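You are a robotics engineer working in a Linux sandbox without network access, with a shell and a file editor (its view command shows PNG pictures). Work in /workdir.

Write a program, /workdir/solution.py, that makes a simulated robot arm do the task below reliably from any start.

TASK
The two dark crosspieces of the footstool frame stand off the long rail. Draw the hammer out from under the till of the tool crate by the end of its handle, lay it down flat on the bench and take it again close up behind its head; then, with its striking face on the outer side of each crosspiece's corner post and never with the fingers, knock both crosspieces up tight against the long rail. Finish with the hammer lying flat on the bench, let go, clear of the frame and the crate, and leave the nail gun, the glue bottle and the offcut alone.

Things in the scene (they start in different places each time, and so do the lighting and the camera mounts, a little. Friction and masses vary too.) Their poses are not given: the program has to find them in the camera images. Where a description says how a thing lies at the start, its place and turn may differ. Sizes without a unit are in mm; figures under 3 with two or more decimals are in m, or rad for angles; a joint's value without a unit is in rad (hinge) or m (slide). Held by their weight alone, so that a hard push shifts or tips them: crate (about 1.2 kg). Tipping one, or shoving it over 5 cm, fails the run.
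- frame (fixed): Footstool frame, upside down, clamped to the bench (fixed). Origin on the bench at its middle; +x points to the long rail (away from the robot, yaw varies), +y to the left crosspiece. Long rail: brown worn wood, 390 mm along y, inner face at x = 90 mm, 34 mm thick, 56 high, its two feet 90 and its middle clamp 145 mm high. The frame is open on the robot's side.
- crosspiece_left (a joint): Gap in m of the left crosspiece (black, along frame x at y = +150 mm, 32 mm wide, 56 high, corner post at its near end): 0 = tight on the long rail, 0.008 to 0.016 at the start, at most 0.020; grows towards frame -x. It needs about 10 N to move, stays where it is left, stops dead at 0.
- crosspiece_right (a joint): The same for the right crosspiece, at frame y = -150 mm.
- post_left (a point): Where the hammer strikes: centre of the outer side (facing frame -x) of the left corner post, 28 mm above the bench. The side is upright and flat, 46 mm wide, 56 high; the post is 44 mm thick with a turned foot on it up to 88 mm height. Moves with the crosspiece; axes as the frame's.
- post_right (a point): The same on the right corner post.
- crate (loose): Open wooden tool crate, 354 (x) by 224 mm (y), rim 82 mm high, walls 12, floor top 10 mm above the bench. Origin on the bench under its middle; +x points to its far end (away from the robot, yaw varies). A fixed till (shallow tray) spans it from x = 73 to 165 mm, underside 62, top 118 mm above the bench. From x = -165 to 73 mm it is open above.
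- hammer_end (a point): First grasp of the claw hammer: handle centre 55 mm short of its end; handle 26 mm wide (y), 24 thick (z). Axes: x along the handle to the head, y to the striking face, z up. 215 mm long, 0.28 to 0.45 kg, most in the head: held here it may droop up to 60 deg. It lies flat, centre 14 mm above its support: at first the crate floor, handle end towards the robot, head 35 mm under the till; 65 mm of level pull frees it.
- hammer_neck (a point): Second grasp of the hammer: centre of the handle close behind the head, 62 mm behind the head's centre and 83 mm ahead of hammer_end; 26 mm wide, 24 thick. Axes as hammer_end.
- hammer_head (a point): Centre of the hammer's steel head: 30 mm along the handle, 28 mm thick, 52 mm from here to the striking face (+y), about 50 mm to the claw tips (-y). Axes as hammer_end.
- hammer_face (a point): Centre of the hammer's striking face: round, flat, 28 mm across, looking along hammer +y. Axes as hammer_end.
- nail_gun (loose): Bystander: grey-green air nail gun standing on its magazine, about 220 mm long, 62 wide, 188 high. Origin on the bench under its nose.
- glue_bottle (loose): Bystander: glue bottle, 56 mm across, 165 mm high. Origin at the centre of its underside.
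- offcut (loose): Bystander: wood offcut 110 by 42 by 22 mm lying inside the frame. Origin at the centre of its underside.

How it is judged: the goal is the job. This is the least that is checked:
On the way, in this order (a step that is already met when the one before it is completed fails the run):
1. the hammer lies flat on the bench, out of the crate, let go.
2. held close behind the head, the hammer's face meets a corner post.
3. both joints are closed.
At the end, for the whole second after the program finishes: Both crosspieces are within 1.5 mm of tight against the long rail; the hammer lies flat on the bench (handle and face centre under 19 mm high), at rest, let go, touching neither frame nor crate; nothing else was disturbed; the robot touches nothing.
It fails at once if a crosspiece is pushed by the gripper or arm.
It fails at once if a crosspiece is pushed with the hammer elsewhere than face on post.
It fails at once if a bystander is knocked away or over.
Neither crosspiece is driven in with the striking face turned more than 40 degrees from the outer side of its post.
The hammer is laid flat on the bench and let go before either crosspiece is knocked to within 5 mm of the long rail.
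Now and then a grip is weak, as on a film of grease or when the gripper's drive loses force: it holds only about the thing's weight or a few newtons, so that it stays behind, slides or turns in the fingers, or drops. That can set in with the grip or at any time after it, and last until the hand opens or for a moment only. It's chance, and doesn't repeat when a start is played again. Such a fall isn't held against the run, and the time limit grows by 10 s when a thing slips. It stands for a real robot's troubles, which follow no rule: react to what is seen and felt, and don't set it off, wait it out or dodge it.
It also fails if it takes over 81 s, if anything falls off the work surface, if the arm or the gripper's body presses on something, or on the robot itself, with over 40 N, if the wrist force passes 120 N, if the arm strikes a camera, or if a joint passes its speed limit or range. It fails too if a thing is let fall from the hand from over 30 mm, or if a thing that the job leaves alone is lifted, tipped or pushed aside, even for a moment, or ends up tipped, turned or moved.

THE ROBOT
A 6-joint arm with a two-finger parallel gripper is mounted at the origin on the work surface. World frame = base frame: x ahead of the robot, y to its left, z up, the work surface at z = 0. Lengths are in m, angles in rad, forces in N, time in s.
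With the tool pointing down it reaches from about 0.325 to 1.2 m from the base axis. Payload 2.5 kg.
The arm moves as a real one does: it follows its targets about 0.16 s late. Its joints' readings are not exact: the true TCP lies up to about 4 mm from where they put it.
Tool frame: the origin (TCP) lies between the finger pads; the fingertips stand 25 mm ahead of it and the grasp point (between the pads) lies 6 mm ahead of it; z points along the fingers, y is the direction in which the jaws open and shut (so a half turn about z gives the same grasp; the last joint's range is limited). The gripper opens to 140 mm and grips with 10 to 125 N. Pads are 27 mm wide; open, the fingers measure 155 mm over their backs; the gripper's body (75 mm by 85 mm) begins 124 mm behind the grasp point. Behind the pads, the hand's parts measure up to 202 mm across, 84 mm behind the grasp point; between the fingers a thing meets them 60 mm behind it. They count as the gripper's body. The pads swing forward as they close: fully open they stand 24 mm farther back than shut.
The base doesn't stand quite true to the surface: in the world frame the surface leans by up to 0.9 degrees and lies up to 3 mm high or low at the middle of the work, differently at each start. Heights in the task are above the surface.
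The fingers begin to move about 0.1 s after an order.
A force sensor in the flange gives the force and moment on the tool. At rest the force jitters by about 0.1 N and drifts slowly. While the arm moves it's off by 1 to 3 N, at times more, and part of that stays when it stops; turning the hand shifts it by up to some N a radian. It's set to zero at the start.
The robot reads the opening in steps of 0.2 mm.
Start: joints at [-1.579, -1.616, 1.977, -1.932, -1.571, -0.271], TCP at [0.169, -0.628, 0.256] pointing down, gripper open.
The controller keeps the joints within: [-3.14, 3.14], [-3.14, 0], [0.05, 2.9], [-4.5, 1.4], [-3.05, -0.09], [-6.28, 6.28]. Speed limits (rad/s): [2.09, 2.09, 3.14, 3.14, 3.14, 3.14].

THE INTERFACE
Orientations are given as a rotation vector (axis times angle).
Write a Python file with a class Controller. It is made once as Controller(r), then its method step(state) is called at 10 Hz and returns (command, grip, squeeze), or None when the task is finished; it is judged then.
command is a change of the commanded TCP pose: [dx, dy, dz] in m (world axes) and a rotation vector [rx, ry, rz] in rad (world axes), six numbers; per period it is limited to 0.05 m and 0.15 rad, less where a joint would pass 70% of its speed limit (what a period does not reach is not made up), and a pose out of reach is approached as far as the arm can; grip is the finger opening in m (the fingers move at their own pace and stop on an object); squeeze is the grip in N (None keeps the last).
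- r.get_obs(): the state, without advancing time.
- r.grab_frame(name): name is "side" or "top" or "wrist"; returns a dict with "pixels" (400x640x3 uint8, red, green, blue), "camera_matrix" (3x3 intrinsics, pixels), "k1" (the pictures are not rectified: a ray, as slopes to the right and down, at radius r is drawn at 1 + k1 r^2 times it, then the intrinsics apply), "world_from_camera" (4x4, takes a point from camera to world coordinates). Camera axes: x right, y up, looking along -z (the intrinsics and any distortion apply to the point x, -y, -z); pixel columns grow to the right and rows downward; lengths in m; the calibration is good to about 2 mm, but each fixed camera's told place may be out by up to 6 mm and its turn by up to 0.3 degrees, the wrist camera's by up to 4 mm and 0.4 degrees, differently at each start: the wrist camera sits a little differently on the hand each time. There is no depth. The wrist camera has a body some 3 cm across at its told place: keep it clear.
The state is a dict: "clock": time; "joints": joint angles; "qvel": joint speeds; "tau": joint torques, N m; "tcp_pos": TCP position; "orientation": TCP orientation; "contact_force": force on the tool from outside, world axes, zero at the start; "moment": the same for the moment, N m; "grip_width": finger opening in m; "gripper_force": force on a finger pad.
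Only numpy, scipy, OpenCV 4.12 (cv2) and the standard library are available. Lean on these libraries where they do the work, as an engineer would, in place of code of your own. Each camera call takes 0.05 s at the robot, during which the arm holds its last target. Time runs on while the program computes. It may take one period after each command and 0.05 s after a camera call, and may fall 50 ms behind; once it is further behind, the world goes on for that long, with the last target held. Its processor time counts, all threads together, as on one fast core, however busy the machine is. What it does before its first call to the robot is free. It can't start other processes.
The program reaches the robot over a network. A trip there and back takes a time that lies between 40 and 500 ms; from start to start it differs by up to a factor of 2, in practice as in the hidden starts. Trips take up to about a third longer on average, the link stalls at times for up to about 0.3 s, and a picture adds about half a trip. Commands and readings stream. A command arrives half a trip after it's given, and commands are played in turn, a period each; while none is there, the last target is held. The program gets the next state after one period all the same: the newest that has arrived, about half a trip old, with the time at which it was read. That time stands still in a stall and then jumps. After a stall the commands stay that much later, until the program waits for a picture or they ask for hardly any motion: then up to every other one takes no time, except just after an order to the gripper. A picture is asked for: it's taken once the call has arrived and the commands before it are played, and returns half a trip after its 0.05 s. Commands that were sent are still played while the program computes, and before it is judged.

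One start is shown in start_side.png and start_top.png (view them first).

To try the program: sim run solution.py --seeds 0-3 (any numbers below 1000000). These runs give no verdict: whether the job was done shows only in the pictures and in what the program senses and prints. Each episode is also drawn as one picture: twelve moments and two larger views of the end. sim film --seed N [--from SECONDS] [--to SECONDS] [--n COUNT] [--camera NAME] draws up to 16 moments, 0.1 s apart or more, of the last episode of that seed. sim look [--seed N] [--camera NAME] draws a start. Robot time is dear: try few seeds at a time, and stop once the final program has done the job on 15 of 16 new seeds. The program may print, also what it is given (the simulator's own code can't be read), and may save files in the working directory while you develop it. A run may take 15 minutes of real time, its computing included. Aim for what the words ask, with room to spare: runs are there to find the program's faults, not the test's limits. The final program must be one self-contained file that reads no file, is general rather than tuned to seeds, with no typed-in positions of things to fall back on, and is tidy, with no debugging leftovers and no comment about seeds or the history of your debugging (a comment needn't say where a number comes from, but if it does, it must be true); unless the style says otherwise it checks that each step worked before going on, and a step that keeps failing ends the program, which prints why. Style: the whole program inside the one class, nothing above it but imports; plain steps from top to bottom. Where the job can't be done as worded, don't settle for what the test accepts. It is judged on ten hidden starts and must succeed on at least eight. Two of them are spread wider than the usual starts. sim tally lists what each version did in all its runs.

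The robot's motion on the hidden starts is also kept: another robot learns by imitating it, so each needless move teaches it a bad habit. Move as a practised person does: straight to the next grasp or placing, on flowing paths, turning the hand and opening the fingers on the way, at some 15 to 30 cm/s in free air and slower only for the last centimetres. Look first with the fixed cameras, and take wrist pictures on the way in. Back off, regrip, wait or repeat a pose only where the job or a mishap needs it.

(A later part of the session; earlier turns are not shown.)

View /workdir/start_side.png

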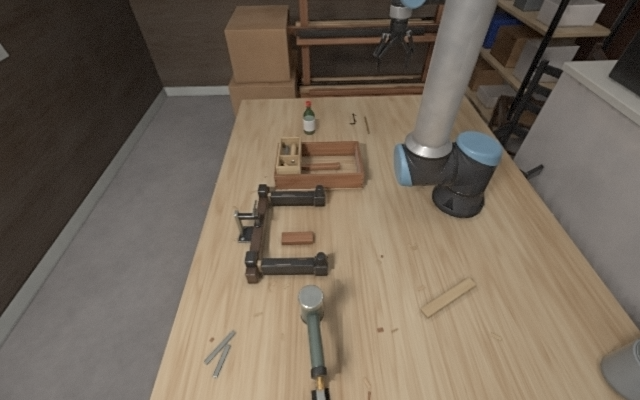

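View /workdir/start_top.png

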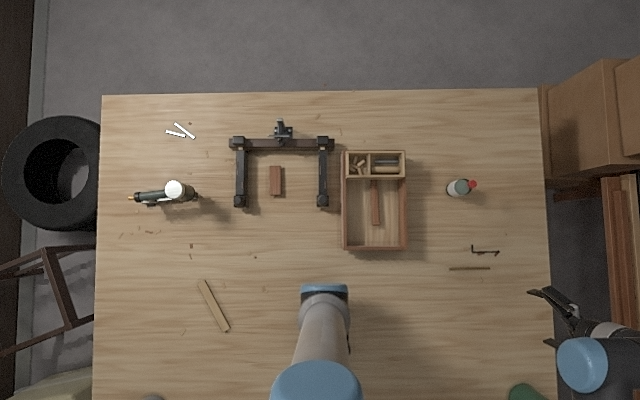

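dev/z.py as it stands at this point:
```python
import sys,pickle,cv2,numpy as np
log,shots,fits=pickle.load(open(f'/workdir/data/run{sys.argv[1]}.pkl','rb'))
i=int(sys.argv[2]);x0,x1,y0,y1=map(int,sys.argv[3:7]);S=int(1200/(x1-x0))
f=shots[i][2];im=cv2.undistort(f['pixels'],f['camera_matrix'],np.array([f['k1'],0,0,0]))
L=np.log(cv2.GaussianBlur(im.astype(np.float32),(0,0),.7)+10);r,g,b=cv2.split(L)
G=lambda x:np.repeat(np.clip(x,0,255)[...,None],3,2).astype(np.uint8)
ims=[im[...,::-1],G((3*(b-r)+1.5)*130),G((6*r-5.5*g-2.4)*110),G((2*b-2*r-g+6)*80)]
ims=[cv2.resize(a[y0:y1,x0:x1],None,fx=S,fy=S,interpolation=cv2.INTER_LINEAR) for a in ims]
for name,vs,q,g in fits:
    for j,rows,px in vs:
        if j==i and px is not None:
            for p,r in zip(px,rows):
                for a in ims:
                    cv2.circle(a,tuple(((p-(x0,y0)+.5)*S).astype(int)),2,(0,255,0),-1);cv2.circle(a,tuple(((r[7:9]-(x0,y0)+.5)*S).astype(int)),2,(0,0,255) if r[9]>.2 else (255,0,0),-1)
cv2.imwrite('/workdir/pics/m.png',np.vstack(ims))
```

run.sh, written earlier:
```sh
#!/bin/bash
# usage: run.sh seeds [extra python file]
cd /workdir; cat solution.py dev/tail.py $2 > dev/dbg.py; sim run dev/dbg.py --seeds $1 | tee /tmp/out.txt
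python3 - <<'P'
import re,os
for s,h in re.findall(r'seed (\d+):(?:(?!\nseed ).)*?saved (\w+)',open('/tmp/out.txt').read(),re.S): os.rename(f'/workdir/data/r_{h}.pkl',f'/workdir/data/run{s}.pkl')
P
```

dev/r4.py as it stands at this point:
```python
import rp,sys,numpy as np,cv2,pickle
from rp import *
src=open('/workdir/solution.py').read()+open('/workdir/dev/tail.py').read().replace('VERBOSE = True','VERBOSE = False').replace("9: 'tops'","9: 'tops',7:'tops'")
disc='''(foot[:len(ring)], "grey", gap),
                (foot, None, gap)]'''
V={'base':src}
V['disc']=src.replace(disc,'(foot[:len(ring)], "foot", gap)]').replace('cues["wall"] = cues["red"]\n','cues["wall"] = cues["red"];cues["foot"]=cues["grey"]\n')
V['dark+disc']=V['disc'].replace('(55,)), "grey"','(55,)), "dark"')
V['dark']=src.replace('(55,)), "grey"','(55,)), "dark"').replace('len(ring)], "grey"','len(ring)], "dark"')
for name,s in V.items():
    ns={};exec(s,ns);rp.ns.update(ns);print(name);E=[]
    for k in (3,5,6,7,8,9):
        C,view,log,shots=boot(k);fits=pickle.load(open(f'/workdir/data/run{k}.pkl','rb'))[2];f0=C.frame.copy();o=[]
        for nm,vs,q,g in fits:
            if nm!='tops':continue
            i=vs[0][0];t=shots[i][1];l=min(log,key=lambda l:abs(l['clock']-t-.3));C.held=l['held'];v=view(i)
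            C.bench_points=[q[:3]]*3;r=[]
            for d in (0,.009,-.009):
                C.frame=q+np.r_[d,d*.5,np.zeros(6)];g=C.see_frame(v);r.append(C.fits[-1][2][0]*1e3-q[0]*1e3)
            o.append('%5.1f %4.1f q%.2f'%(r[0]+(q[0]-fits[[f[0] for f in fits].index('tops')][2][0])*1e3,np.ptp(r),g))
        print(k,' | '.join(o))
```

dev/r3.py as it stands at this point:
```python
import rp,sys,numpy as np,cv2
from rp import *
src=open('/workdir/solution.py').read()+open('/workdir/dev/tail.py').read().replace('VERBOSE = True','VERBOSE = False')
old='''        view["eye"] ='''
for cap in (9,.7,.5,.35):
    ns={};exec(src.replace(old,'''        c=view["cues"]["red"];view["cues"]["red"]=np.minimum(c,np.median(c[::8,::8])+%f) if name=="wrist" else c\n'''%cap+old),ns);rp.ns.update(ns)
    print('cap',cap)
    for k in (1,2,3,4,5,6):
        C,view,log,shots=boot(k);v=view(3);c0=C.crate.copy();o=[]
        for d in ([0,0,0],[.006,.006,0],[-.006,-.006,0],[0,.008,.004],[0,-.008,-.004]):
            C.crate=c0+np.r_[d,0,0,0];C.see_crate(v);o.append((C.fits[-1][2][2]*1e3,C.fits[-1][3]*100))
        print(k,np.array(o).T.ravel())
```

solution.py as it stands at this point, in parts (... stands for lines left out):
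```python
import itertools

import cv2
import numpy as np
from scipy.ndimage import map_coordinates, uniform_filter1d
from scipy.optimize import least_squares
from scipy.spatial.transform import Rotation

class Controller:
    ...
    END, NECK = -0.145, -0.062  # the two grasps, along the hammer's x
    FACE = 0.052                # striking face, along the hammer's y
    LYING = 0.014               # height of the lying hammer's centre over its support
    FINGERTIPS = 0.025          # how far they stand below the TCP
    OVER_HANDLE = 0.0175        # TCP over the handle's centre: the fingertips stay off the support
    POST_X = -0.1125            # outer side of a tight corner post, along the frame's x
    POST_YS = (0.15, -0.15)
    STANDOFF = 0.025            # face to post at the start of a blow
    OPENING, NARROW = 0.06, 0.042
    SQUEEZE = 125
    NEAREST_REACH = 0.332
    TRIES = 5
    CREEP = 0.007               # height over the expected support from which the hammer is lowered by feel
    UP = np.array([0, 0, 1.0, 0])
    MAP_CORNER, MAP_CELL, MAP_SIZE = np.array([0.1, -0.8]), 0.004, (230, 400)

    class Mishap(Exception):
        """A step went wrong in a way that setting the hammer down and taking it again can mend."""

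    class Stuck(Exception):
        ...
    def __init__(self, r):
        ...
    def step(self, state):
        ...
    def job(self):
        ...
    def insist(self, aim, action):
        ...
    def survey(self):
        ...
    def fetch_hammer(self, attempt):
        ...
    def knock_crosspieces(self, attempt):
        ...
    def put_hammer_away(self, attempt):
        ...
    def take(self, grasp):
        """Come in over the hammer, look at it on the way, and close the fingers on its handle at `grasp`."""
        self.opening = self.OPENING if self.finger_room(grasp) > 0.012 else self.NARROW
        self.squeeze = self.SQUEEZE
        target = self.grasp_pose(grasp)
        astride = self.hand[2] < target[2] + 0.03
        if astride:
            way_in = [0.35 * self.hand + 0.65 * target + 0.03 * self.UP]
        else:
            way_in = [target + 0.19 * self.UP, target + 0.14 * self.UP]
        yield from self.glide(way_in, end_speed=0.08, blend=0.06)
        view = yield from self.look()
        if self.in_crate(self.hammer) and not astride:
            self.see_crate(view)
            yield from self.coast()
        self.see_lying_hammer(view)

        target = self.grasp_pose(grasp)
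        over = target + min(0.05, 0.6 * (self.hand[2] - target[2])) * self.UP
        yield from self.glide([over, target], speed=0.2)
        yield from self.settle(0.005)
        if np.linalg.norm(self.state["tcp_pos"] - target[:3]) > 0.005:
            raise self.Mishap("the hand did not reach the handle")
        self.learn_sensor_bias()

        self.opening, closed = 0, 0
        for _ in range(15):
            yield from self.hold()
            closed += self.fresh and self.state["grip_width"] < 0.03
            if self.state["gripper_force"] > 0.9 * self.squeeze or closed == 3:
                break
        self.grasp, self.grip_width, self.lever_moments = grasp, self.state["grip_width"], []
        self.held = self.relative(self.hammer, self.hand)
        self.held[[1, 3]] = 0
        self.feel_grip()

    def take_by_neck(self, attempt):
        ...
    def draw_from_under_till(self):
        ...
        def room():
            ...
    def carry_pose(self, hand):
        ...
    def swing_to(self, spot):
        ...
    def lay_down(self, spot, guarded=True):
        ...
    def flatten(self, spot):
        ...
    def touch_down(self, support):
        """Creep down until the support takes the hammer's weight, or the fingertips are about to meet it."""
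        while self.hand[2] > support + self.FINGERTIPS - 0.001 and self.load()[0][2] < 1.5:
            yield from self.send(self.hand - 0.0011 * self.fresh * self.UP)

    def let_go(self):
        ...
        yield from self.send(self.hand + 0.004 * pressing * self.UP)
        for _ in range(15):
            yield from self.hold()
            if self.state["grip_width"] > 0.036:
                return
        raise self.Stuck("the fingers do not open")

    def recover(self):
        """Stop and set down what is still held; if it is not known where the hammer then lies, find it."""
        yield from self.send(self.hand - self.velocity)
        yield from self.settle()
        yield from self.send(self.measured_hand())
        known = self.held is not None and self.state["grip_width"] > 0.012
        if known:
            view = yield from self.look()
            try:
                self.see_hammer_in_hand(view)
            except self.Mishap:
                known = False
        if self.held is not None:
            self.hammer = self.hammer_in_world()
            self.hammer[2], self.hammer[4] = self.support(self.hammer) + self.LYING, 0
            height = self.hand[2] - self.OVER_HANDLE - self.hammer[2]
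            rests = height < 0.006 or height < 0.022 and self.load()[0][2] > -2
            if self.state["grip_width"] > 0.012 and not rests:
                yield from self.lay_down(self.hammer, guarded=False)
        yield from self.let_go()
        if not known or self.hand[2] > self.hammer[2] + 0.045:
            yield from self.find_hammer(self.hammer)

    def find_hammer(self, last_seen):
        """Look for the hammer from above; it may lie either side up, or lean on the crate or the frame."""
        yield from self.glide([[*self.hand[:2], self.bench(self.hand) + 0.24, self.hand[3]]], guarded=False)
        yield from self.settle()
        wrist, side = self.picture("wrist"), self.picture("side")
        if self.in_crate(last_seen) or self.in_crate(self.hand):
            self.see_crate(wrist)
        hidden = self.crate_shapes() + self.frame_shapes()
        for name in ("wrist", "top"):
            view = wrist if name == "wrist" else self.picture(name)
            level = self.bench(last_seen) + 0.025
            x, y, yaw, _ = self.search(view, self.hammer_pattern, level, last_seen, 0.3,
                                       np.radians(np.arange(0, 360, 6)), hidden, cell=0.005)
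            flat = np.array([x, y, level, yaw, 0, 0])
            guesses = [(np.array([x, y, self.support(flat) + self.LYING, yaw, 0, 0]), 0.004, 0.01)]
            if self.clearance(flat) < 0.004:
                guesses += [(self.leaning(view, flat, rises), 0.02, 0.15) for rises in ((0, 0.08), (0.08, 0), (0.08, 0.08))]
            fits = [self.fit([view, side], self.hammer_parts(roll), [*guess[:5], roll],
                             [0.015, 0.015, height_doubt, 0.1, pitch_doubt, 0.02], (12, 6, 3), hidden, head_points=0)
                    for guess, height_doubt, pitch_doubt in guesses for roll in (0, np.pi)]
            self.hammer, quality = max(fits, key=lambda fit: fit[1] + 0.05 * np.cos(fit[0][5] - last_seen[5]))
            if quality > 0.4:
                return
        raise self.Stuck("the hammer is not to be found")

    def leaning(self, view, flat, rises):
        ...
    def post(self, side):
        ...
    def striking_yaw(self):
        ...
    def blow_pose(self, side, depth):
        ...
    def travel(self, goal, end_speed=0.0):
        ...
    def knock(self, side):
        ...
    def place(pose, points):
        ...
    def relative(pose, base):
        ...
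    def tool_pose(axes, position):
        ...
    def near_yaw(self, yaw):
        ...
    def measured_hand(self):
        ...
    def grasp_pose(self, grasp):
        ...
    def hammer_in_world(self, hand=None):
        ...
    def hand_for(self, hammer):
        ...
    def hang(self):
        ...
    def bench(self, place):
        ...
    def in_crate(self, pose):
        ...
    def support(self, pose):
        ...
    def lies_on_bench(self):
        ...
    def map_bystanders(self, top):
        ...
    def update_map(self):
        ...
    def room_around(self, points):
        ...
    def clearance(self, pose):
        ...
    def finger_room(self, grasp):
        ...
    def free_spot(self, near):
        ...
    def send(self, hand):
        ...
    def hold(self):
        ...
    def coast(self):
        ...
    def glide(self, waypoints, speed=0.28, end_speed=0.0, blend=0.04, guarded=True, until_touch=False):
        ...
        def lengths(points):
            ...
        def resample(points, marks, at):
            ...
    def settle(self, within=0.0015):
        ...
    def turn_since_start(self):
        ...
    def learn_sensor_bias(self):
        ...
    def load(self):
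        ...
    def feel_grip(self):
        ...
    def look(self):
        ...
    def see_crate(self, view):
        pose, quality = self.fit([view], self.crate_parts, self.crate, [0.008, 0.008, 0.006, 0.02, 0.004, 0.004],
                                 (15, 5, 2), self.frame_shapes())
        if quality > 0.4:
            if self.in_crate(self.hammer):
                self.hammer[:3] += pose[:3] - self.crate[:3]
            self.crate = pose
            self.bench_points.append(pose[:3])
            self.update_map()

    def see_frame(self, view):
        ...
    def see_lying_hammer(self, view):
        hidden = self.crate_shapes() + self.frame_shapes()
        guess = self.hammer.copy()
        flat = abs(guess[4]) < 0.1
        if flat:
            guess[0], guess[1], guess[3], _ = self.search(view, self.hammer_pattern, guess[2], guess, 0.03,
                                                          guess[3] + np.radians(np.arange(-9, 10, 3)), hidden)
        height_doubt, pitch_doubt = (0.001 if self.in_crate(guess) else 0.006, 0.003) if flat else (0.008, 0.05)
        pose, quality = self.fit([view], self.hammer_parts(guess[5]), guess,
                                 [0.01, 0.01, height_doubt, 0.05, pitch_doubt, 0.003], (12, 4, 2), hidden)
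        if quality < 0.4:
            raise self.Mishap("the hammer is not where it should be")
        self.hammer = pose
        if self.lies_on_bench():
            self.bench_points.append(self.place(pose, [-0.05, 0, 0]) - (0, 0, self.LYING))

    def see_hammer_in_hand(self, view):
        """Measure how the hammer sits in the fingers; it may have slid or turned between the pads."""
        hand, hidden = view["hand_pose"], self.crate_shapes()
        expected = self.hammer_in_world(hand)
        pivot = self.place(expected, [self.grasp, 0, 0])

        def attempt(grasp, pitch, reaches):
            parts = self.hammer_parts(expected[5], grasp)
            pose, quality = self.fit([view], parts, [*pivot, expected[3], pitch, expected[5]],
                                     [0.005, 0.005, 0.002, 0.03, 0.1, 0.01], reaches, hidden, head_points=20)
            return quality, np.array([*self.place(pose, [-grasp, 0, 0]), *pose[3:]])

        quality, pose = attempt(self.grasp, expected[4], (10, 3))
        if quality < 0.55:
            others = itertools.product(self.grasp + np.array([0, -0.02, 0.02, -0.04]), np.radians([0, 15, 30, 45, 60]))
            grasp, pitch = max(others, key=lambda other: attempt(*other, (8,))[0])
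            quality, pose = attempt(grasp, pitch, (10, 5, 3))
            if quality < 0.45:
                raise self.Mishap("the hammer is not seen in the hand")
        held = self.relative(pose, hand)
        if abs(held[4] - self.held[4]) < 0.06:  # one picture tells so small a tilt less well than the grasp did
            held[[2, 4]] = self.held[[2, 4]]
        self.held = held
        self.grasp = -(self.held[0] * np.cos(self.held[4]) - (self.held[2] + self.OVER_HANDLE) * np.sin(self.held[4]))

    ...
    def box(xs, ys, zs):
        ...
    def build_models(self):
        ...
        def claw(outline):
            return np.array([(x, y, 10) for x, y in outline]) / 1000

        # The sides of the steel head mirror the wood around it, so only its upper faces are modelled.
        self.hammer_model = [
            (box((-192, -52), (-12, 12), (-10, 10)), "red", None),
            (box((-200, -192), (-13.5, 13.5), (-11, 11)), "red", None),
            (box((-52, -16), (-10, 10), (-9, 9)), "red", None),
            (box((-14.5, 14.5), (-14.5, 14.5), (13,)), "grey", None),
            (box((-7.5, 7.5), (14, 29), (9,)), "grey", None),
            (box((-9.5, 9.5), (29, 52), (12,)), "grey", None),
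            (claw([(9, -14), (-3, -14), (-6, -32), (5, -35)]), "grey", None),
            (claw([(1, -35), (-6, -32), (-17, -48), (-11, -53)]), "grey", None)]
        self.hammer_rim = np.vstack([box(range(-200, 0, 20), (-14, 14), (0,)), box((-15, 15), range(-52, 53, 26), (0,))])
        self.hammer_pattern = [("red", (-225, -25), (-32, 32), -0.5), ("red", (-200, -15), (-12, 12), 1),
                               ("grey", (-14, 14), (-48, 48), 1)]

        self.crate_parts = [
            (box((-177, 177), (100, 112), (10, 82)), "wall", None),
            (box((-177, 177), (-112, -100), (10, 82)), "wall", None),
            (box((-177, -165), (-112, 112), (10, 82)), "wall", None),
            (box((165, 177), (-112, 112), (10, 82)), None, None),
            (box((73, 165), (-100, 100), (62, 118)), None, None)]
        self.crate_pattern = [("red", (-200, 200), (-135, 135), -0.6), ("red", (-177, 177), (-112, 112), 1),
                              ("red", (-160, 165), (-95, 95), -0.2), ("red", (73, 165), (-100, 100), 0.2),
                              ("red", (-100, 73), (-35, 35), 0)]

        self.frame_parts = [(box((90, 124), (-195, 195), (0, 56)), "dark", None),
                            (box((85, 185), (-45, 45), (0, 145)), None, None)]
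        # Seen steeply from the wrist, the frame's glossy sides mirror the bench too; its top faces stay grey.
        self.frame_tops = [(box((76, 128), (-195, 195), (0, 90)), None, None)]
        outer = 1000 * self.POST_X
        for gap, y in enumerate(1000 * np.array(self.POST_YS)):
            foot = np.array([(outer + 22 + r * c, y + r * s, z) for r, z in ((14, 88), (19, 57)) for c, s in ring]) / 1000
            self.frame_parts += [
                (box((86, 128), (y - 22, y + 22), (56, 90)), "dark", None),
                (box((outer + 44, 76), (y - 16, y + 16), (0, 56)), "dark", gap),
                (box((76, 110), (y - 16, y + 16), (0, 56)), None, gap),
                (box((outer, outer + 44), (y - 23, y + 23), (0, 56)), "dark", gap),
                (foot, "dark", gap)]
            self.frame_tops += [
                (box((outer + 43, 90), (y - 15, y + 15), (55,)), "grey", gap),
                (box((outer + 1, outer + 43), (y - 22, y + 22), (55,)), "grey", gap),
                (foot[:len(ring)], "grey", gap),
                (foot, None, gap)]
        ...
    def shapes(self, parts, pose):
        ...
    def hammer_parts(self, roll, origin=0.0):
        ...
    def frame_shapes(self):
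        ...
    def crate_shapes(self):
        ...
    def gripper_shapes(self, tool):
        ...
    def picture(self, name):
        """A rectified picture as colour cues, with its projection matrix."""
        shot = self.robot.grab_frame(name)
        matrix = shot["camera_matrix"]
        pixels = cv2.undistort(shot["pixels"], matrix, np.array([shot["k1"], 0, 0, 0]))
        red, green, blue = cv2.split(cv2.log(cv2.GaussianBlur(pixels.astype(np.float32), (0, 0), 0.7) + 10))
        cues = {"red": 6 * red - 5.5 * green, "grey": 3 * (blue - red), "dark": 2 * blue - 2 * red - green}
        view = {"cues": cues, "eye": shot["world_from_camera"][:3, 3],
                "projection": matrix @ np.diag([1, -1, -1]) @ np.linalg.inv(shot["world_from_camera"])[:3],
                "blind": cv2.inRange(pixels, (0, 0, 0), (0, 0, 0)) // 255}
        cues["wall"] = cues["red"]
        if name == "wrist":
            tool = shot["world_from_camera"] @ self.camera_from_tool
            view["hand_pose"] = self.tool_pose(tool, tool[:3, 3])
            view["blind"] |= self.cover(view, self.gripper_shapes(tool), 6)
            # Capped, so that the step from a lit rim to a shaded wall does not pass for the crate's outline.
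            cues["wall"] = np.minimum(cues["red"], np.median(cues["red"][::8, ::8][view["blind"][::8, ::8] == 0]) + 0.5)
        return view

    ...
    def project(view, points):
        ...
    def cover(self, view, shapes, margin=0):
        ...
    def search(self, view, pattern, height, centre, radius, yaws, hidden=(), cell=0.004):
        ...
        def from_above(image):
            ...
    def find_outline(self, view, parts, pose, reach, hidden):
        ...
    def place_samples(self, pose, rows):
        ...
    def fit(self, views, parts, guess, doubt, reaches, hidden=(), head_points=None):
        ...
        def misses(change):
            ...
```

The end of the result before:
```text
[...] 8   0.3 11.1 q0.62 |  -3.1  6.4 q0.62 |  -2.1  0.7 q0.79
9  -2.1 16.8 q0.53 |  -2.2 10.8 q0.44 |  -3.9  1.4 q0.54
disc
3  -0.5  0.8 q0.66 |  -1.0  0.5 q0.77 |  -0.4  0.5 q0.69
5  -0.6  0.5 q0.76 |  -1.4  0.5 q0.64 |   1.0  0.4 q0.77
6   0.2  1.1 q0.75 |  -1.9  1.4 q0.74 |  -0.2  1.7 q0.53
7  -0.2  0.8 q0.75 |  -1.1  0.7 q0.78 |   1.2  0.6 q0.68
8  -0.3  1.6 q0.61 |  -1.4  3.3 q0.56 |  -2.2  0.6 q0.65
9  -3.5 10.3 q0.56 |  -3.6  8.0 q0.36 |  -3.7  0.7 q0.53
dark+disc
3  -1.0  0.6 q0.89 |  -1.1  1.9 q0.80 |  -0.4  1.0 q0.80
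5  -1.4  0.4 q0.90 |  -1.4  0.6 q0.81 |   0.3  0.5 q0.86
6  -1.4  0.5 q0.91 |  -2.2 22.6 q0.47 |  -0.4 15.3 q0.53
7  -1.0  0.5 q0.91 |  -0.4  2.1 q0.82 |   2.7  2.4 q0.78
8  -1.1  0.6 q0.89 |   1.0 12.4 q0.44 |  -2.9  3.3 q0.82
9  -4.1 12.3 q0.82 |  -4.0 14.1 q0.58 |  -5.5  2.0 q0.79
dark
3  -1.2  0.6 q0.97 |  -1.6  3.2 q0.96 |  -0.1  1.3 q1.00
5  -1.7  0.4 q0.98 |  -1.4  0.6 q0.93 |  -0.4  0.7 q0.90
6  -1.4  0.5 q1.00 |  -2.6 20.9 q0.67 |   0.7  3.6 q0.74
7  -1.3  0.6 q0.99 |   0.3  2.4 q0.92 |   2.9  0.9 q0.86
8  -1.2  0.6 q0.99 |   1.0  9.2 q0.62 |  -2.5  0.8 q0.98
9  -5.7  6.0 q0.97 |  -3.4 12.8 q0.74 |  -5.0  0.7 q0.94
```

```bash
cd /workdir; python3 dev/z.py 9 6 0 300 0 120
```

View /workdir/pics/m.png

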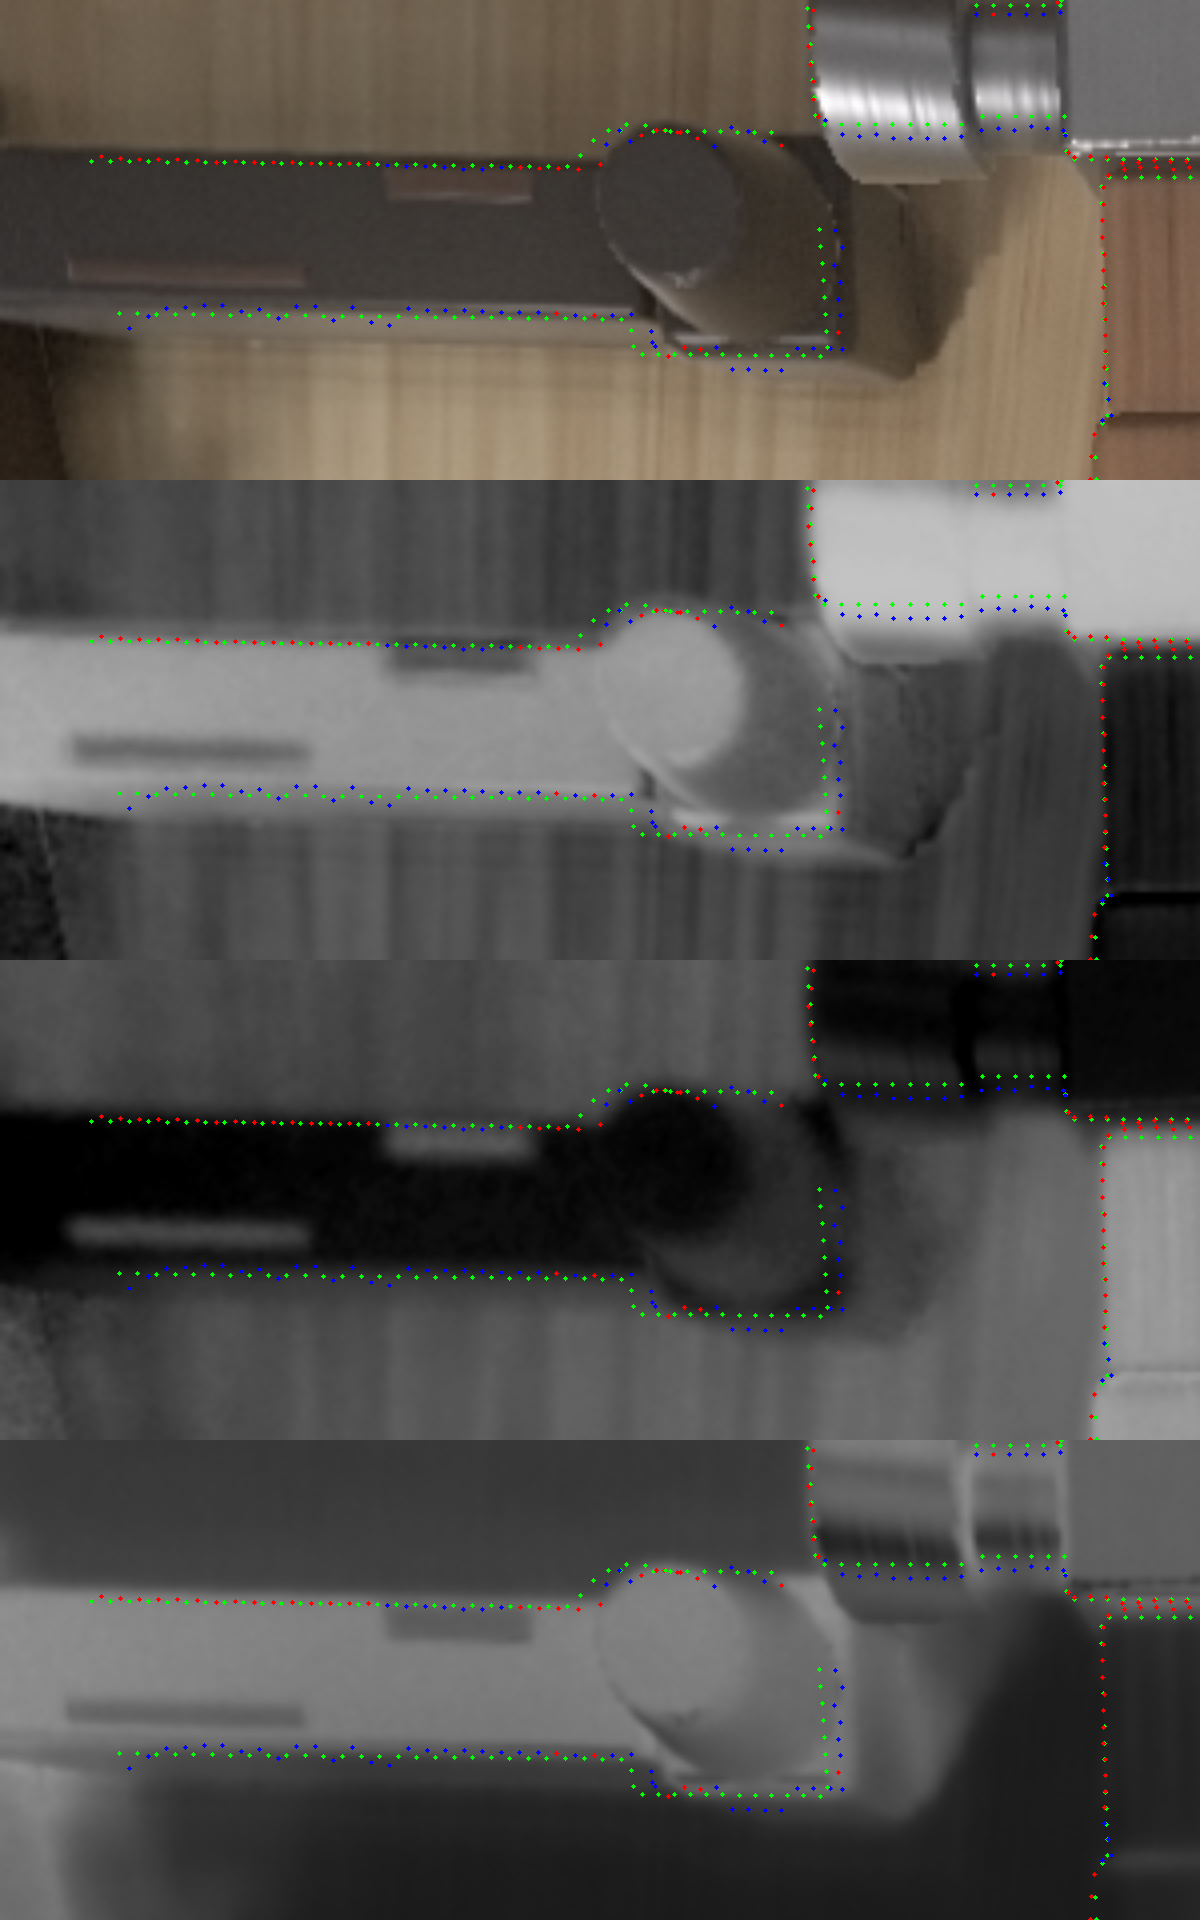

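```bash
cd /workdir; python3 - <<'E'
s=open('dev/r4.py').read()
a=s.index("V={'base'");b=s.index("for name,s in V.items")
s=s[:a]+'''V={}
for a,b,sig in ((2,0,0),(3,0,1.5),(2.5,.6,0),(3,1,1.5),(2,1.2,0)):
    e='%f*cues["grey"]-%f*green'%(a,b)
    if sig: e='cv2.GaussianBlur(%s,(0,0),%f)'%(e,sig)
    V[(a,b,sig)]=src.replace(disc,'(foot[:len(ring)], "foot", gap)]').replace('cues["wall"] = cues["red"]\\n','cues["wall"] = cues["red"];cues["foot"]=cues["top"]=%s\\n'%e).replace('(55,)), "grey"','(55,)), "top"')
'''+s[b:]
s=s.replace("(0,.009,-.009)","(0,.008,-.008)")
open('dev/r4.py','w').write(s)
E
python3 dev/r4.py
```

```text
(2, 0, 0)
3  -0.1  0.3 q0.76 |  -0.8  0.1 q0.82 |  -0.5  0.3 q0.75
5  -0.3  0.4 q0.89 |  -1.1  0.4 q0.73 |   1.1  0.3 q0.80
6   0.6  0.4 q0.88 |  -1.5  0.3 q0.85 |   0.2  2.8 q0.71
7   0.3  0.6 q0.79 |  -0.6  0.3 q0.83 |   1.1  0.3 q0.79
8  -0.2  0.9 q0.79 |  -0.6  0.8 q0.78 |  -2.2  0.3 q0.83
9  -4.0  0.9 q0.85 |  -4.1  1.3 q0.77 |  -3.6  0.4 q0.71
(3, 0, 1.5)
3  -0.8  0.6 q0.69 |  -0.9  0.3 q0.84 |  -0.5  0.3 q0.78
5  -0.8  0.8 q0.84 |  -1.4  0.4 q0.77 |   0.9  0.4 q0.81
6   0.3  0.5 q0.63 |  -1.8  0.3 q0.86 |  -0.2  0.6 q0.82
7   0.2  0.7 q0.80 |  -0.9  0.3 q0.83 |   1.0  0.3 q0.80
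8  -0.1  0.9 q0.88 |  -0.6  0.5 q0.87 |  -2.3  0.3 q0.82
9  -4.2  0.9 q0.81 |  -4.4  0.6 q0.76 |  -3.9  0.4 q0.74
(2.5, 0.6, 0)
3   0.1  0.3 q0.84 |  -0.8  0.3 q0.86 |  -0.7  0.3 q0.80
5  -0.9  0.6 q0.90 |  -1.3  0.4 q0.82 |   0.6  0.4 q0.77
6   0.5  0.4 q0.88 |  -1.8  0.4 q0.84 |  -0.3  3.0 q0.78
7   0.1  0.6 q0.84 |  -1.0  0.4 q0.83 |   0.9  0.4 q0.77
8  -0.5  0.0 q0.82 |  -0.7  0.7 q0.85 |  -2.5  0.3 q0.86
9  -4.2  1.6 q0.88 |  -4.6  2.3 q0.76 |  -4.7  0.3 q0.78
(3, 1, 1.5)
3  -0.1  0.5 q0.84 |  -1.2  0.5 q0.85 |  -0.9  0.3 q0.85
5  -1.5  1.0 q0.87 |  -1.8  0.3 q0.82 |   0.1  0.3 q0.79
6   0.2  0.5 q0.90 |  -2.2  0.4 q0.86 |  -0.7  1.3 q0.84
7  -0.2  0.8 q0.84 |  -1.4  0.3 q0.86 |   0.6  0.3 q0.81
8  -0.6  0.3 q0.91 |  -0.8  0.6 q0.86 |  -2.9  0.3 q0.86
9  -4.3  1.8 q0.84 |  -4.6  2.3 q0.80 |  -5.2  0.3 q0.78
(2, 1.2, 0)
3  -0.2  0.4 q0.90 |  -1.2  1.2 q0.85 |  -1.0  0.3 q0.87
5  -1.7  0.4 q0.90 |  -1.8  0.4 q0.88 |   0.1  0.4 q0.86
6  -0.2  0.5 q0.94 |  -2.4  0.7 q0.88 |  -0.4  1.9 q0.81
7  -0.4  0.4 q0.91 |  -1.6  0.5 q0.85 |   0.6  0.4 q0.81
8  -0.4  0.4 q0.92 |  -0.4  2.1 q0.87 |  -3.0  0.3 q0.86
9  -4.6  2.1 q0.92 |  -4.6  5.5 q0.83 |  -5.6  0.4 q0.87
```

```bash
cd /workdir; python3 - <<'E'
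s=open('solution.py').read()
def rep(a,b):
    global s
    assert a in s,a
    s=s.replace(a,b)
def between(a,b,new):
    global s
    i=s.index(a);j=s.index(b,i);s=s[:i]+new+s[j:]
rep('''(foot[:len(ring)], "grey", gap),
                (foot, None, gap)]''','(foot[:len(ring)], "foot", gap)]')
rep('(55,)), "grey"','(55,)), "top"')
rep('''            # Capped, so''','''            cues["top"] = cues["foot"] = cv2.GaussianBlur(3 * cues["grey"] - 0.4 * green, (0, 0), 1.5)
            # Capped, so''')
rep("CREEP = 0.007 ","CREEP = 0.01  ")
rep("0.0011 * self.fresh","0.0013 * self.fresh")
rep("if abs(held[4] - self.held[4]) < 0.06:  # one picture tells so small a tilt less well than the grasp did","if abs(held[2] - self.held[2]) < 0.007:  # one picture tells so small a drop less well than the grasp did")
rep('''        astride = self.hand[2] < target[2] + 0.03
        if astride:
            way_in = [0.35 * self.hand + 0.65 * target + 0.03 * self.UP]
        else:
            way_in = [target + 0.19 * self.UP, target + 0.14 * self.UP]
        yield from self.glide(way_in, end_speed=0.08, blend=0.06)
''','''        distance = np.linalg.norm((target - self.hand)[:2])
        astride = self.hand[2] < target[2] + 0.03
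        if astride:
            yield from self.glide([0.35 * self.hand + 0.65 * target + (0.003 + 0.3 * distance) * self.UP], end_speed=distance)
        else:
            yield from self.glide([target + 0.19 * self.UP, target + 0.14 * self.UP], end_speed=0.08, blend=0.06)
''')
between("    def recover","    def find_hammer",'''    def recover(self):
        """Stop and set down what is still held; if it is not known where the hammer then lies, find it."""
        yield from self.send(self.hand - self.velocity)
        yield from self.settle()
        yield from self.send(self.measured_hand())
        in_fingers = self.held is not None and self.state["grip_width"] > 0.012
        if self.held is not None:
            self.hammer = self.hammer_in_world()
            self.hammer[2], self.hammer[4] = self.support(self.hammer) + self.LYING, 0
            height = self.hand[2] - self.OVER_HANDLE - self.hammer[2]
            rests = height < 0.006 or height < 0.02 and self.load()[0][2] > -2
            if in_fingers and not rests:
                yield from self.set_down_here()
        yield from self.let_go()
        if not in_fingers or self.hand[2] > self.hammer[2] + 0.04:
            yield from self.find_hammer(self.hammer)

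    def set_down_here(self):
        """Lower a hammer that has slipped in the fingers, with its head straight down from where it hangs."""
        view = yield from self.look()
        with contextlib.suppress(self.Mishap):
            self.see_hammer_in_hand(view)
        spot = self.hammer_in_world()
        spot[2] = self.support(spot) + self.LYING
        yield from self.lay_down(spot, guarded=False)

''')
rep("import itertools\n","import contextlib\nimport itertools\n")
rep('''guess[2], guess, 0.03,''','''guess[2], guess, 0.04,''')
between("        pose, quality = self.fit([view], self.crate_parts","        if quality > 0.4:\n            if self.in_crate",'''        fits = []
        for aside in (0, 0.007, -0.007):
            guess = np.r_[self.place(self.crate, [0, aside, 0]), self.crate[3:]]
            fits.append(self.fit([view], self.crate_parts, guess, [0.008, 0.008, 0.005, 0.02, 0.004, 0.004],
                                 (15, 5, 2), self.frame_shapes()))
            if fits[-1][1] > 0.85:
                break
        pose, quality = max(fits, key=lambda fit: fit[1])
''')
open('solution.py','w').write(s)
t=open('dev/tail.py').read().replace("9: 'tops'","7: 'tops'")
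open('dev/tail.py','w').write(t)
E
cat > dev/f1.py <<'E'
# injected faults: chosen by seed hash so that a few seeds cover several cases
PLAN = dict(c9861e=('weak', 0.35), ace2a3=('drop', 0.4), a065e1=('blip', 0.75), e1eaed=('drop', 0.8))
exec(open('/workdir/dev/plan.py').read())
def fault(s, c):
    if not hasattr(s, 'f'):
        s.f = dict(k=PLAN.get(hashlib.md5(s.shots[1][2]['world_from_camera'].tobytes()).hexdigest()[:6]), on=None, y0=s.hammer[3], n=0)
    f = s.f
    if f['k'] is None or f['on'] == 'done': return c
    kind, at = f['k']
    if f['on'] is None and s.held is not None and s.hand[2] > .1 and (f['y0'] - s.measured_hand()[3]) / 1.5 > at:
        f['on'] = True; print('%.1f INJECT' % s.state['clock'], kind, at)
    if f['on']:
        f['n'] += 1
        if c[1] > 0.03 or (kind == 'blip' and f['n'] > 2): f['on'] = 'done'; return c
        return (c[0], 0.03, 10) if kind == 'drop' and f['n'] < 3 else (c[0], c[1], 10)
    return c
E
echo > dev/plan.py; dev/run.sh 0-3 dev/f1.py | grep -v "^    0.0" | cut -c1-150
```

```text
seed 0: ran (25.94 s, 0.05 s of it while the program computed)
  peaks (forces smoothed over 0.04 s; joint_speed as a share of its limit): {'wrist_N': 55.67, 'joint_speed': 0.46}
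  printed:
    saved e1eaed
    3.7 crate q=0.86 n=128 [ 583.7 -182.8    3.    18.4    0.     0. ] d [-4.6  0.2  4.8  0.5  0.   0. ] 44ms
    3.8 hammer q=0.95 n=76 [ 683.4 -137.5   27.1   12.2    0.    -0. ] d [ 4.9  0.2  0.   0.3  0.  -0. ] 68ms
    6.4 hammer* q=0.85 n=165 [ 479.6 -188.7   30.7   12.6   -0.7   -0. ] d [-1.7 -0.8  0.   0.4 -0.7 -0. ] 25ms
    7.4 hammer* q=0.77 n=160 [ 478.5 -189.8  104.    12.8   -0.1    0. ] d [ 0.3  0.  -0.1  0.3 -0.1  0.1] 25ms
    9.0 INJECT drop 0.8
    9.1 s, trying to fetch the hammer: the handle has slid in the fingers
    9.6 settled load [ 0.   0.3 -0.4] gaps [12. 13.]
    11.2 hammer q=0.93 n=156 [473.6 -13.9  16.3 287.1   0.   -0.4] d [ 0.  -4.9 -0.1 -0.9  0.  -0.4] 93ms
    11.2 hammer q=0.68 n=155 [473.6 -14.1  16.2 287.    0.  179.6] d [ 0.  -5.1 -0.2 -1.   0.  -0.4] 60ms
    12.5 hammer q=1.00 n=126 [472.9 -13.5  18.3 286.9   0.   -0.4] d [-0.6 -3.6  2.  -0.2  0.  -0. ] 64ms
    14.3 s, trying to knock the crosspieces tight: the grip is weak
    14.7 settled load [-1.7  0.9  1. ] gaps [12. 13.]
    15.6 hammer q=0.99 n=162 [469.2 -11.5  20.2 -74.9   0.   -0.4] d [ 0.2 -2.   2.5 -0.   0.  -0. ] 48ms
    17.0 hammer* q=0.98 n=122 [449.2  56.1  29.3 -76.7   2.4  -0.4] d [-0.6  0.4 -0.1  0.3  2.4  0.1] 36ms
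    17.0 tops q=0.88 n=125 [621.5 203.2   4.2  11.   -0.    0.   12.   13. ] d [-6.8  1.1 -0.4 -0.2 -0.   0.   0.   0. ] 71ms
    18.0 settled load [-40.1  -8.9   4.3] gaps [12. 13.]
    20.0 hammer* q=0.98 n=120 [389.7 319.1  33.5 -79.1   2.7  -0.3] d [ 0.1 -0.1 -0.  -0.1  2.7  0. ] 38ms
    20.0 tops q=0.82 n=118 [623.9 203.5   5.7  11.   -0.    0.   11.9   0. ] d [ 2.4  0.3 -0.  -0.  -0.   0.  -0.   0. ] 76ms
    21.0 settled load [-32.1  -3.1   1.4] gaps [11.9  0. ]
    touch after 9.1 mm creep, actual 6.0; held [ 61.5  -0.2 -17.5] [ 0.1  0.  -0.3] bench felt 10.0 model 6.0
    23.9 hammer q=0.99 n=140 [375.  307.4  22.3 -79.2   0.   -0.3] d [-2.1 -0.3  2.4 -0.2  0.  -0. ] 48ms
    Done: both crosspieces are tight and the hammer lies on the bench.
seed 1: ran (35.28 s, 0.21 s of it while the program computed)
  peaks (forces smoothed over 0.04 s; joint_speed as a share of its limit): {'wrist_N': 67.84, 'joint_speed': 0.42}
  printed:
    saved c9861e
    3.0 crate q=0.90 n=118 [ 451.  -281.6    2.6   -7.2    0.     0. ] d [-1.1 -2.7  1.4  0.4  0.   0. ] 54ms
    3.1 hammer q=1.00 n=74 [ 558.9 -310.3   26.6   -7.     0.     0. ] d [0.9 1.6 0.  0.5 0.  0. ] 56ms
    5.7 hammer* q=0.79 n=160 [ 351.9 -280.6   30.2   -7.4    1.1    0.1] d [-0.9  3.7 -0.1 -0.4  1.1  0.1] 39ms
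    6.7 hammer* q=0.76 n=162 [ 349.4 -280.7  103.7   -7.6   -0.2    0.2] d [-0.5  0.2 -0.1 -0.2 -0.2  0.1] 30ms
    7.6 INJECT weak 0.35
    7.7 s, trying to fetch the hammer: the handle has slid in the fingers
    8.2 settled load [ 0.8  1.2 -3.5] gaps [11.5 10.2]
    8.5 hammer* q=0.84 n=139 [ 368.  -121.8  127.4  -47.4    0.     0.3] d [-0.2 -0.3 -0.6  0.8  0.   0.1] 40ms
    touch after 0.0 mm creep, actual -38.1; held [143.3   3.8 -17.5] [0.2 0.  0.3] bench felt 73.9 model 12.2
    11.0 crate q=0.92 n=176 [ 453.7 -296.     4.8   -5.1    0.     0. ] d [  2.7 -14.3   2.2   2.1   0.    0. ] 72ms
    11.0 hammer q=0.44 n=149 [ 424.2 -302.9   27.5  238.5    0.    -0. ] d [-8.2 -7.  -0.1 -1.5  0.  -0. ] 116ms
    11.0 hammer q=0.44 n=147 [ 424.6 -303.1   27.1  238.7    0.   180. ] d [-7.8 -7.1 -0.4 -1.3  0.  -0. ] 128ms
    11.0 hammer q=0.68 n=143 [ 430.9 -295.8   23.3 -113.1   31.3    0.1] d [-1.5  0.1 -5.1  1.9  7.   0.1] 104ms
    11.0 hammer q=0.51 n=142 [ 430.  -297.5   21.3 -114.4   27.4  180.1] d [-2.3 -1.5 -7.   0.6  3.1  0.1] 108ms
    11.0 hammer q=0.20 n=148 [ 418.2 -283.2  106.4 -125.5  -20.9    0.1] d [-8.3 -8.  -1.9 -0.8  2.4  0.1] 116ms
    11.0 hammer q=0.22 n=151 [ 420.2 -280.3  103.8 -126.   -22.4  180.1] d [-6.3 -5.  -4.6 -1.3  0.9  0.1] 108ms
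    11.0 hammer q=0.19 n=153 [ 419.7 -286.8   93.8 -120.7   -1.4    0.1] d [ -6.7 -11.5 -14.5  -0.7  -1.4   0.1] 116ms
    11.0 hammer q=0.22 n=159 [ 418.3 -285.3   96.7 -121.3   -1.1  180.1] d [ -8.2 -10.  -11.6  -1.3  -1.1   0.1] 124ms
    13.3 crate q=0.86 n=185 [ 457.2 -298.7    3.7   -4.8    0.     0. ] d [ 3.5 -2.7 -1.1  0.3  0.  -0. ] 60ms
    13.4 hammer q=0.86 n=99 [ 433.6 -296.8   23.6 -113.2   31.5    0.1] d [-0.8  1.7  1.4 -0.2  0.2 -0. ] 48ms
    15.8 hammer* q=0.73 n=118 [ 465.9 -230.4  147.9 -112.9   29.8    0.1] d [ 3.6  0.1  0.   0.3 -1.7  0. ] 36ms
    17.5 hammer* q=0.74 n=115 [426.2   7.5 168.8 -73.2  30.8   0.1] d [ 0.1  0.   0.1  0.2 -0.7  0. ] 35ms
    17.5 tops q=0.84 n=100 [601.7 150.2   2.7  16.9  -0.    0.   11.5  10.2] d [ 2.  -7.2 -0.2 -0.1 -0.   0.   0.   0. ] 72ms
    touch after 0.0 mm creep, actual -16.5; held [ 85.4   3.4 -17.3] [0.5 0.  0.1] bench felt 40.8 model 2.8
    19.5 hammer q=0.87 n=165 [446.2 -36.8  13.9 -72.2   0.    0.1] d [-4.1 -1.7 -2.9 -2.1  0.   0. ] 56ms
    20.7 s, trying to knock the crosspieces tight: the handle has slid in the fingers
    21.1 settled load [ 0.  -0.5  0.9] gaps [11.5 10.2]
    21.9 hammer q=0.86 n=167 [451.2 -35.8  13.8 -71.6   0.    0.1] d [-3.2 -1.6 -1.3 -2.2  0.   0. ] 68ms
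    23.2 hammer* q=0.85 n=120 [434.9  21.2  21.8 -72.2   2.3   0.2] d [3.7 1.4 0.5 0.  2.3 0.1] 48ms
    23.2 tops q=0.62 n=124 [600.5 151.3   0.6  16.8  -0.    0.   11.5  10.2] d [-1.2  1.1 -0.5 -0.  -0.   0.   0.   0. ] 84ms
    24.2 settled load [-14.   -4.5  -1.2] gaps [11.5 10.2]
    24.9 hammer* q=0.85 n=122 [444.3  12.2  28.7 -72.9   2.1   0.2] d [-0.2  0.2  0.1  0.2  2.1  0.1] 32ms
    24.9 tops q=0.69 n=118 [603.7 152.2   0.8  16.8  -0.    0.   11.5  -0. ] d [ 3.1  0.9 -0.3 -0.  -0.   0.   0.  -0. ] 56ms
    25.9 settled load [-39.4 -12.7   4.3] gaps [11.5 -0. ]
    27.8 hammer* q=0.81 n=121 [364.  245.   25.8 -73.4   3.2   0.3] d [ 0.5 -0.1 -0.2 -0.3  3.2  0. ] 28ms
    27.8 tops q=0.78 n=118 [602.3 151.8  -1.1  16.8  -0.    0.   11.5   0. ] d [-1.3 -0.3  0.1 -0.   0.   0.   0.   0. ] 52ms
    28.8 settled load [-14.1  -4.4  -1. ] gaps [11.5  0. ]
    29.7 hammer* q=0.78 n=122 [356.2 298.6  25.7 -73.2   2.5   0.3] d [ 0.1  0.  -0.1  0.   2.5  0.1] 40ms
    29.7 tops q=0.75 n=116 [606.7 152.9  -1.6  16.8  -0.    0.   -0.    0. ] d [ 4.4  1.   0.1  0.   0.   0.  -0.   0. ] 84ms
    30.7 settled load [-43.1 -10.4   4.4] gaps [-0.  0.]
    touch after 10.4 mm creep, actual 6.6; held [ 61.5   4.3 -17.5] [-0.   0.   0.3] bench felt 1.5 model -1.9
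    33.5 hammer q=0.94 n=145 [377.5 239.2  13.2 -75.2   0.    0.3] d [ 0.3 -1.   1.1  1.   0.   0. ] 53ms
    Done: both crosspieces are tight and the hammer lies on the bench.
seed 2: stopped at 22.59 s: the force at the wrist passed 120 N (22.59 s, 0.43 s of it while the program computed)
  peaks (forces smoothed over 0.04 s; joint_speed as a share of its limit): {'wrist_N': 123.32, 'joint_speed': 0.45}
  printed:
    saved ace2a3
    3.4 crate q=0.92 n=116 [ 505.4 -190.9   -2.4    0.6    0.     0. ] d [-6.3 -2.1 -0.6 -0.1  0.   0. ] 55ms
    3.5 hammer q=0.74 n=74 [ 612.3 -184.2   21.6   -2.9    0.    -0. ] d [ 2.9 -2.6  0.  -0.6  0.  -0. ] 56ms
    6.0 hammer* q=0.83 n=164 [ 405.  -177.9   25.5   -2.5   -0.1   -0.1] d [-1.9 -0.5  0.1  0.4 -0.1 -0.1] 34ms
    7.0 hammer* q=0.83 n=160 [ 403.5 -178.3   99.2   -2.5   -0.3   -0.1] d [-0.3  0.1 -0.  -0.1 -0.3  0. ] 36ms
    8.0 INJECT drop 0.4
    8.1 s, trying to fetch the hammer: the handle has slid in the fingers
    8.5 settled load [ 1.1 -0.5  0.7] gaps [ 9.2 14. ]
    10.1 crate q=0.90 n=172 [ 503.8 -190.1   -2.7    0.6   -0.     0. ] d [-1.6  0.8 -0.2 -0.1 -0.   0. ] 64ms
    10.1 hammer q=0.40 n=140 [ 462.8 -154.9   22.8  267.7    0.    -0.3] d [-0.3  4.9  1.2  3.7  0.  -0.3] 112ms
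    10.1 hammer q=0.44 n=140 [ 461.7 -154.5   22.2  262.7    0.   179.6] d [-1.4  5.3  0.5 -1.3  0.  -0.4] 111ms
    10.1 hammer q=0.53 n=143 [ 462.5 -152.    32.2  -92.2   46.3   -0.5] d [-0.6  7.8  9.5  2.6 21.7 -0.5] 104ms
    10.1 hammer q=0.43 n=135 [ 462.7 -152.3   23.7  -92.2   48.3  179.8] d [-0.3  7.5  1.   2.7 23.8 -0.2] 112ms
    10.1 hammer q=0.37 n=159 [ 459.8 -141.7  120.5  -97.6  -32.7   -0.4] d [-1.3  4.  17.8 -0.6 -9.5 -0.4] 116ms
    10.1 hammer q=0.41 n=161 [ 462.7 -142.2  124.5  -92.6  -34.   179.5] d [  1.6   3.4  21.8   4.4 -10.7  -0.5] 124ms
    10.1 hammer q=0.38 n=161 [ 460.5 -136.4  121.2  -94.2    9.8   -0.5] d [-0.6  9.3 18.6  1.8  9.8 -0.5] 120ms
    10.1 hammer q=0.32 n=162 [ 460.7 -136.2  120.5  -94.1   10.   179.4] d [-0.4  9.5 17.8  1.9 10.  -0.6] 124ms
    11.9 crate q=0.93 n=174 [ 505.7 -188.4   -3.     0.6   -0.     0. ] d [ 1.9  1.8 -0.3  0.  -0.   0. ] 51ms
    12.0 hammer q=0.78 n=96 [ 464.6 -151.1   31.2  -92.2   47.4   -0.5] d [ 0.2 -0.8 -0.8  0.   1.2 -0. ] 65ms
    13.6 s, trying to fetch the hammer: the weight of the hammer's head is gone
    13.9 settled load [ 0.1 -0.5 -4.1] gaps [ 9.2 14. ]
    14.2 hammer* q=0.57 n=103 [467.4 -54.3 141.4 -92.1  49.2  -0.6] d [-0.7 -1.4  0.1  0.2  1.7 -0.1] 35ms
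    touch after 0.0 mm creep, actual -12.5; held [142.8  -0.7 -18.4] [ 0.2  0.  -0.6] bench felt 120.6 model 7.4
    16.4 crate q=0.91 n=136 [ 505.8 -187.5   -2.8    0.6   -0.     0. ] d [ 0.1  0.9  0.2 -0.  -0.   0. ] 32ms
    16.4 hammer q=0.54 n=138 [ 466.9 -161.7   22.3  266.7    0.    -0.3] d [-0.8  3.8  0.9  2.7  0.  -0.3] 73ms
    16.4 hammer q=0.50 n=140 [ 465.3 -163.3   22.1  262.8    0.   179.4] d [-2.4  2.2  0.7 -1.2  0.  -0.6] 82ms
    16.4 hammer q=0.54 n=136 [ 466.8 -161.5   22.   -92.    44.1   -0.3] d [-1.   4.  -0.4  2.3 19.1 -0.3] 76ms
    16.4 hammer q=0.51 n=123 [ 467.7 -152.4   14.4  -91.7   48.1  179.7] d [-0.1 13.1 -7.9  2.6 23.1 -0.3] 72ms
    16.4 hammer q=0.38 n=159 [ 463.5 -150.7  126.3  -94.9  -11.9   -0.4] d [-0.5  4.3 23.9  2.6 10.9 -0.4] 84ms
    16.4 hammer q=0.32 n=155 [ 464.6 -154.2  119.4  -94.2  -24.9  179.7] d [ 0.6  0.9 17.1  3.3 -2.1 -0.3] 84ms
    16.4 hammer q=0.41 n=165 [ 462.7 -148.4  117.5  -94.9    6.2   -0.3] d [-1.3  6.6 15.2  1.1  6.2 -0.3] 82ms
    16.4 hammer q=0.28 n=165 [ 463.2 -149.3  113.3  -94.5    9.   179.6] d [-0.8  5.7 10.9  1.5  9.  -0.4] 84ms
    17.9 crate q=0.93 n=215 [ 506.6 -188.    -2.5    0.6   -0.     0.1] d [ 0.9 -0.5  0.3  0.1 -0.   0. ] 53ms
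    18.0 hammer q=0.74 n=91 [ 467.9 -154.3   24.8  -92.1   44.1   -0.3] d [ 0.2  7.7  2.5 -0.   0.  -0. ] 66ms
    20.6 hammer* q=0.39 n=105 [ 469.7 -108.7  147.4  -91.3   44.9   -0.4] d [-0.3 -4.4 -0.1  0.8  0.7 -0.1] 40ms
    20.6 hammer* q=0.31 n=92 [ 471.2 -105.2  147.5  -92.    57.    -0.3] d [ 1.3 -1.   0.1  0.1 -3.  -0. ] 64ms
    20.6 s, trying to fetch the hammer: the hammer is not seen in the hand
    20.9 settled load [-0.2 -0.7 -4.1] gaps [ 9.2 14. ]
    21.2 hammer* q=0.51 n=103 [ 469.  -108.8  172.   -91.2   43.9   -0.4] d [-0.4 -4.9 -0.1  0.9 -0.2 -0.1] 44ms
    21.2 hammer* q=0.47 n=107 [ 469.1 -107.5  171.5  -92.1   36.8   -0.3] d [-0.3 -3.6 -0.6 -0.   6.8 -0. ] 52ms
    touch after 0.0 mm creep, actual -17.4; held [ 81.3  -0.1 -12.8] [-0.   0.  -0.3] bench felt 62.8 model 7.4
seed 3: ran (23.12 s)
  peaks (forces smoothed over 0.04 s; joint_speed as a share of its limit): {'wrist_N': 66.48, 'joint_speed': 0.44}
  printed:
    saved a065e1
    3.2 crate q=0.74 n=117 [ 505.6 -233.3   -1.1    1.1   -0.     0. ] d [-1.1  2.   0.1 -0.6  0.   0. ] 43ms
    3.2 crate q=0.73 n=117 [ 505.7 -233.2   -0.9    1.    -0.     0. ] d [-0.8 -4.9  0.2 -0.7  0.   0. ] 44ms
    3.2 crate q=0.79 n=116 [ 505.6 -233.5   -1.3    1.1    0.     0. ] d [-1.3  8.8 -0.1 -0.6  0.   0. ] 48ms
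    3.3 hammer q=0.90 n=73 [ 614.7 -242.5   22.7    1.5   -0.     0. ] d [ 5.2 -0.2 -0.  -0.2 -0.   0. ] 40ms
    5.9 hammer* q=0.81 n=160 [ 406.6 -245.9   26.4    1.1   -0.9    0.1] d [-1.9  1.2 -0.1 -0.3 -0.9  0.1] 46ms
    6.8 hammer* q=0.74 n=160 [ 405.4 -247.   100.     1.5   -0.8    0.2] d [ 0.1 -0.5 -0.2  0.3 -0.8  0.1] 24ms
    8.4 INJECT blip 0.75
    8.6 s, trying to fetch the hammer: the handle has slid in the fingers
    9.1 settled load [-0.1 -0.4 -4.2] gaps [13.4 12.9]
    9.5 hammer* q=0.79 n=153 [414.2  70.5 124.6 -76.    0.5   0.2] d [ 0.1 -0.   0.1 -0.1  0.5  0. ] 24ms
    touch after 13.0 mm creep, actual 9.6; held [143.1   0.5 -17.5] [-0.1 -0.   0.2] bench felt -0.6 model -1.0
    12.7 hammer q=0.93 n=198 [450.6 -67.8  10.9 -76.3  -0.    0.2] d [-1.9 -0.4 -2.1 -0.2 -0.   0. ] 56ms
    14.5 hammer* q=0.98 n=121 [435.9   4.   22.6 -77.2   1.4   0.3] d [0.5 1.1 0.5 0.  1.4 0.1] 36ms
    14.5 tops q=0.80 n=119 [614.6 167.   -2.3  11.6  -0.   -0.   13.4  12.9] d [-4.7  2.2 -0.1 -0.1 -0.  -0.   0.   0. ] 60ms
    15.5 settled load [-37.3 -10.    2.7] gaps [13.4 12.9]
    17.4 hammer* q=0.97 n=123 [380.4 279.9  25.4 -78.4   1.6   0.4] d [ 0.2 -0.   0.5 -0.1  1.6  0.1] 36ms
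    17.4 tops q=0.79 n=117 [615.6 167.5  -2.6  11.6  -0.   -0.   13.4   0. ] d [ 1.1  0.4  0.4 -0.   0.   0.  -0.   0. ] 76ms
    18.4 settled load [-27.5  -4.6   0.7] gaps [13.4  0. ]
    touch after 11.7 mm creep, actual 8.3; held [ 61.    0.9 -17.5] [-0.  -0.   0.4] bench felt -1.5 model -3.2
    21.3 hammer q=0.98 n=143 [388.2 273.3  12.9 -78.7   0.    0.4] d [-2.4 -0.3  2.1 -0.3  0.   0. ] 40ms
    Done: both crosspieces are tight and the hammer lies on the bench.
seed 0 drawn, picture: /workdir/pics/film_36_0.png
seed 1 drawn, picture: /workdir/pics/film_36_1.png
seed 2 drawn, picture: /workdir/pics/film_36_2.png
seed 3 drawn, picture: /workdir/pics/film_36_3.png
4 run
```

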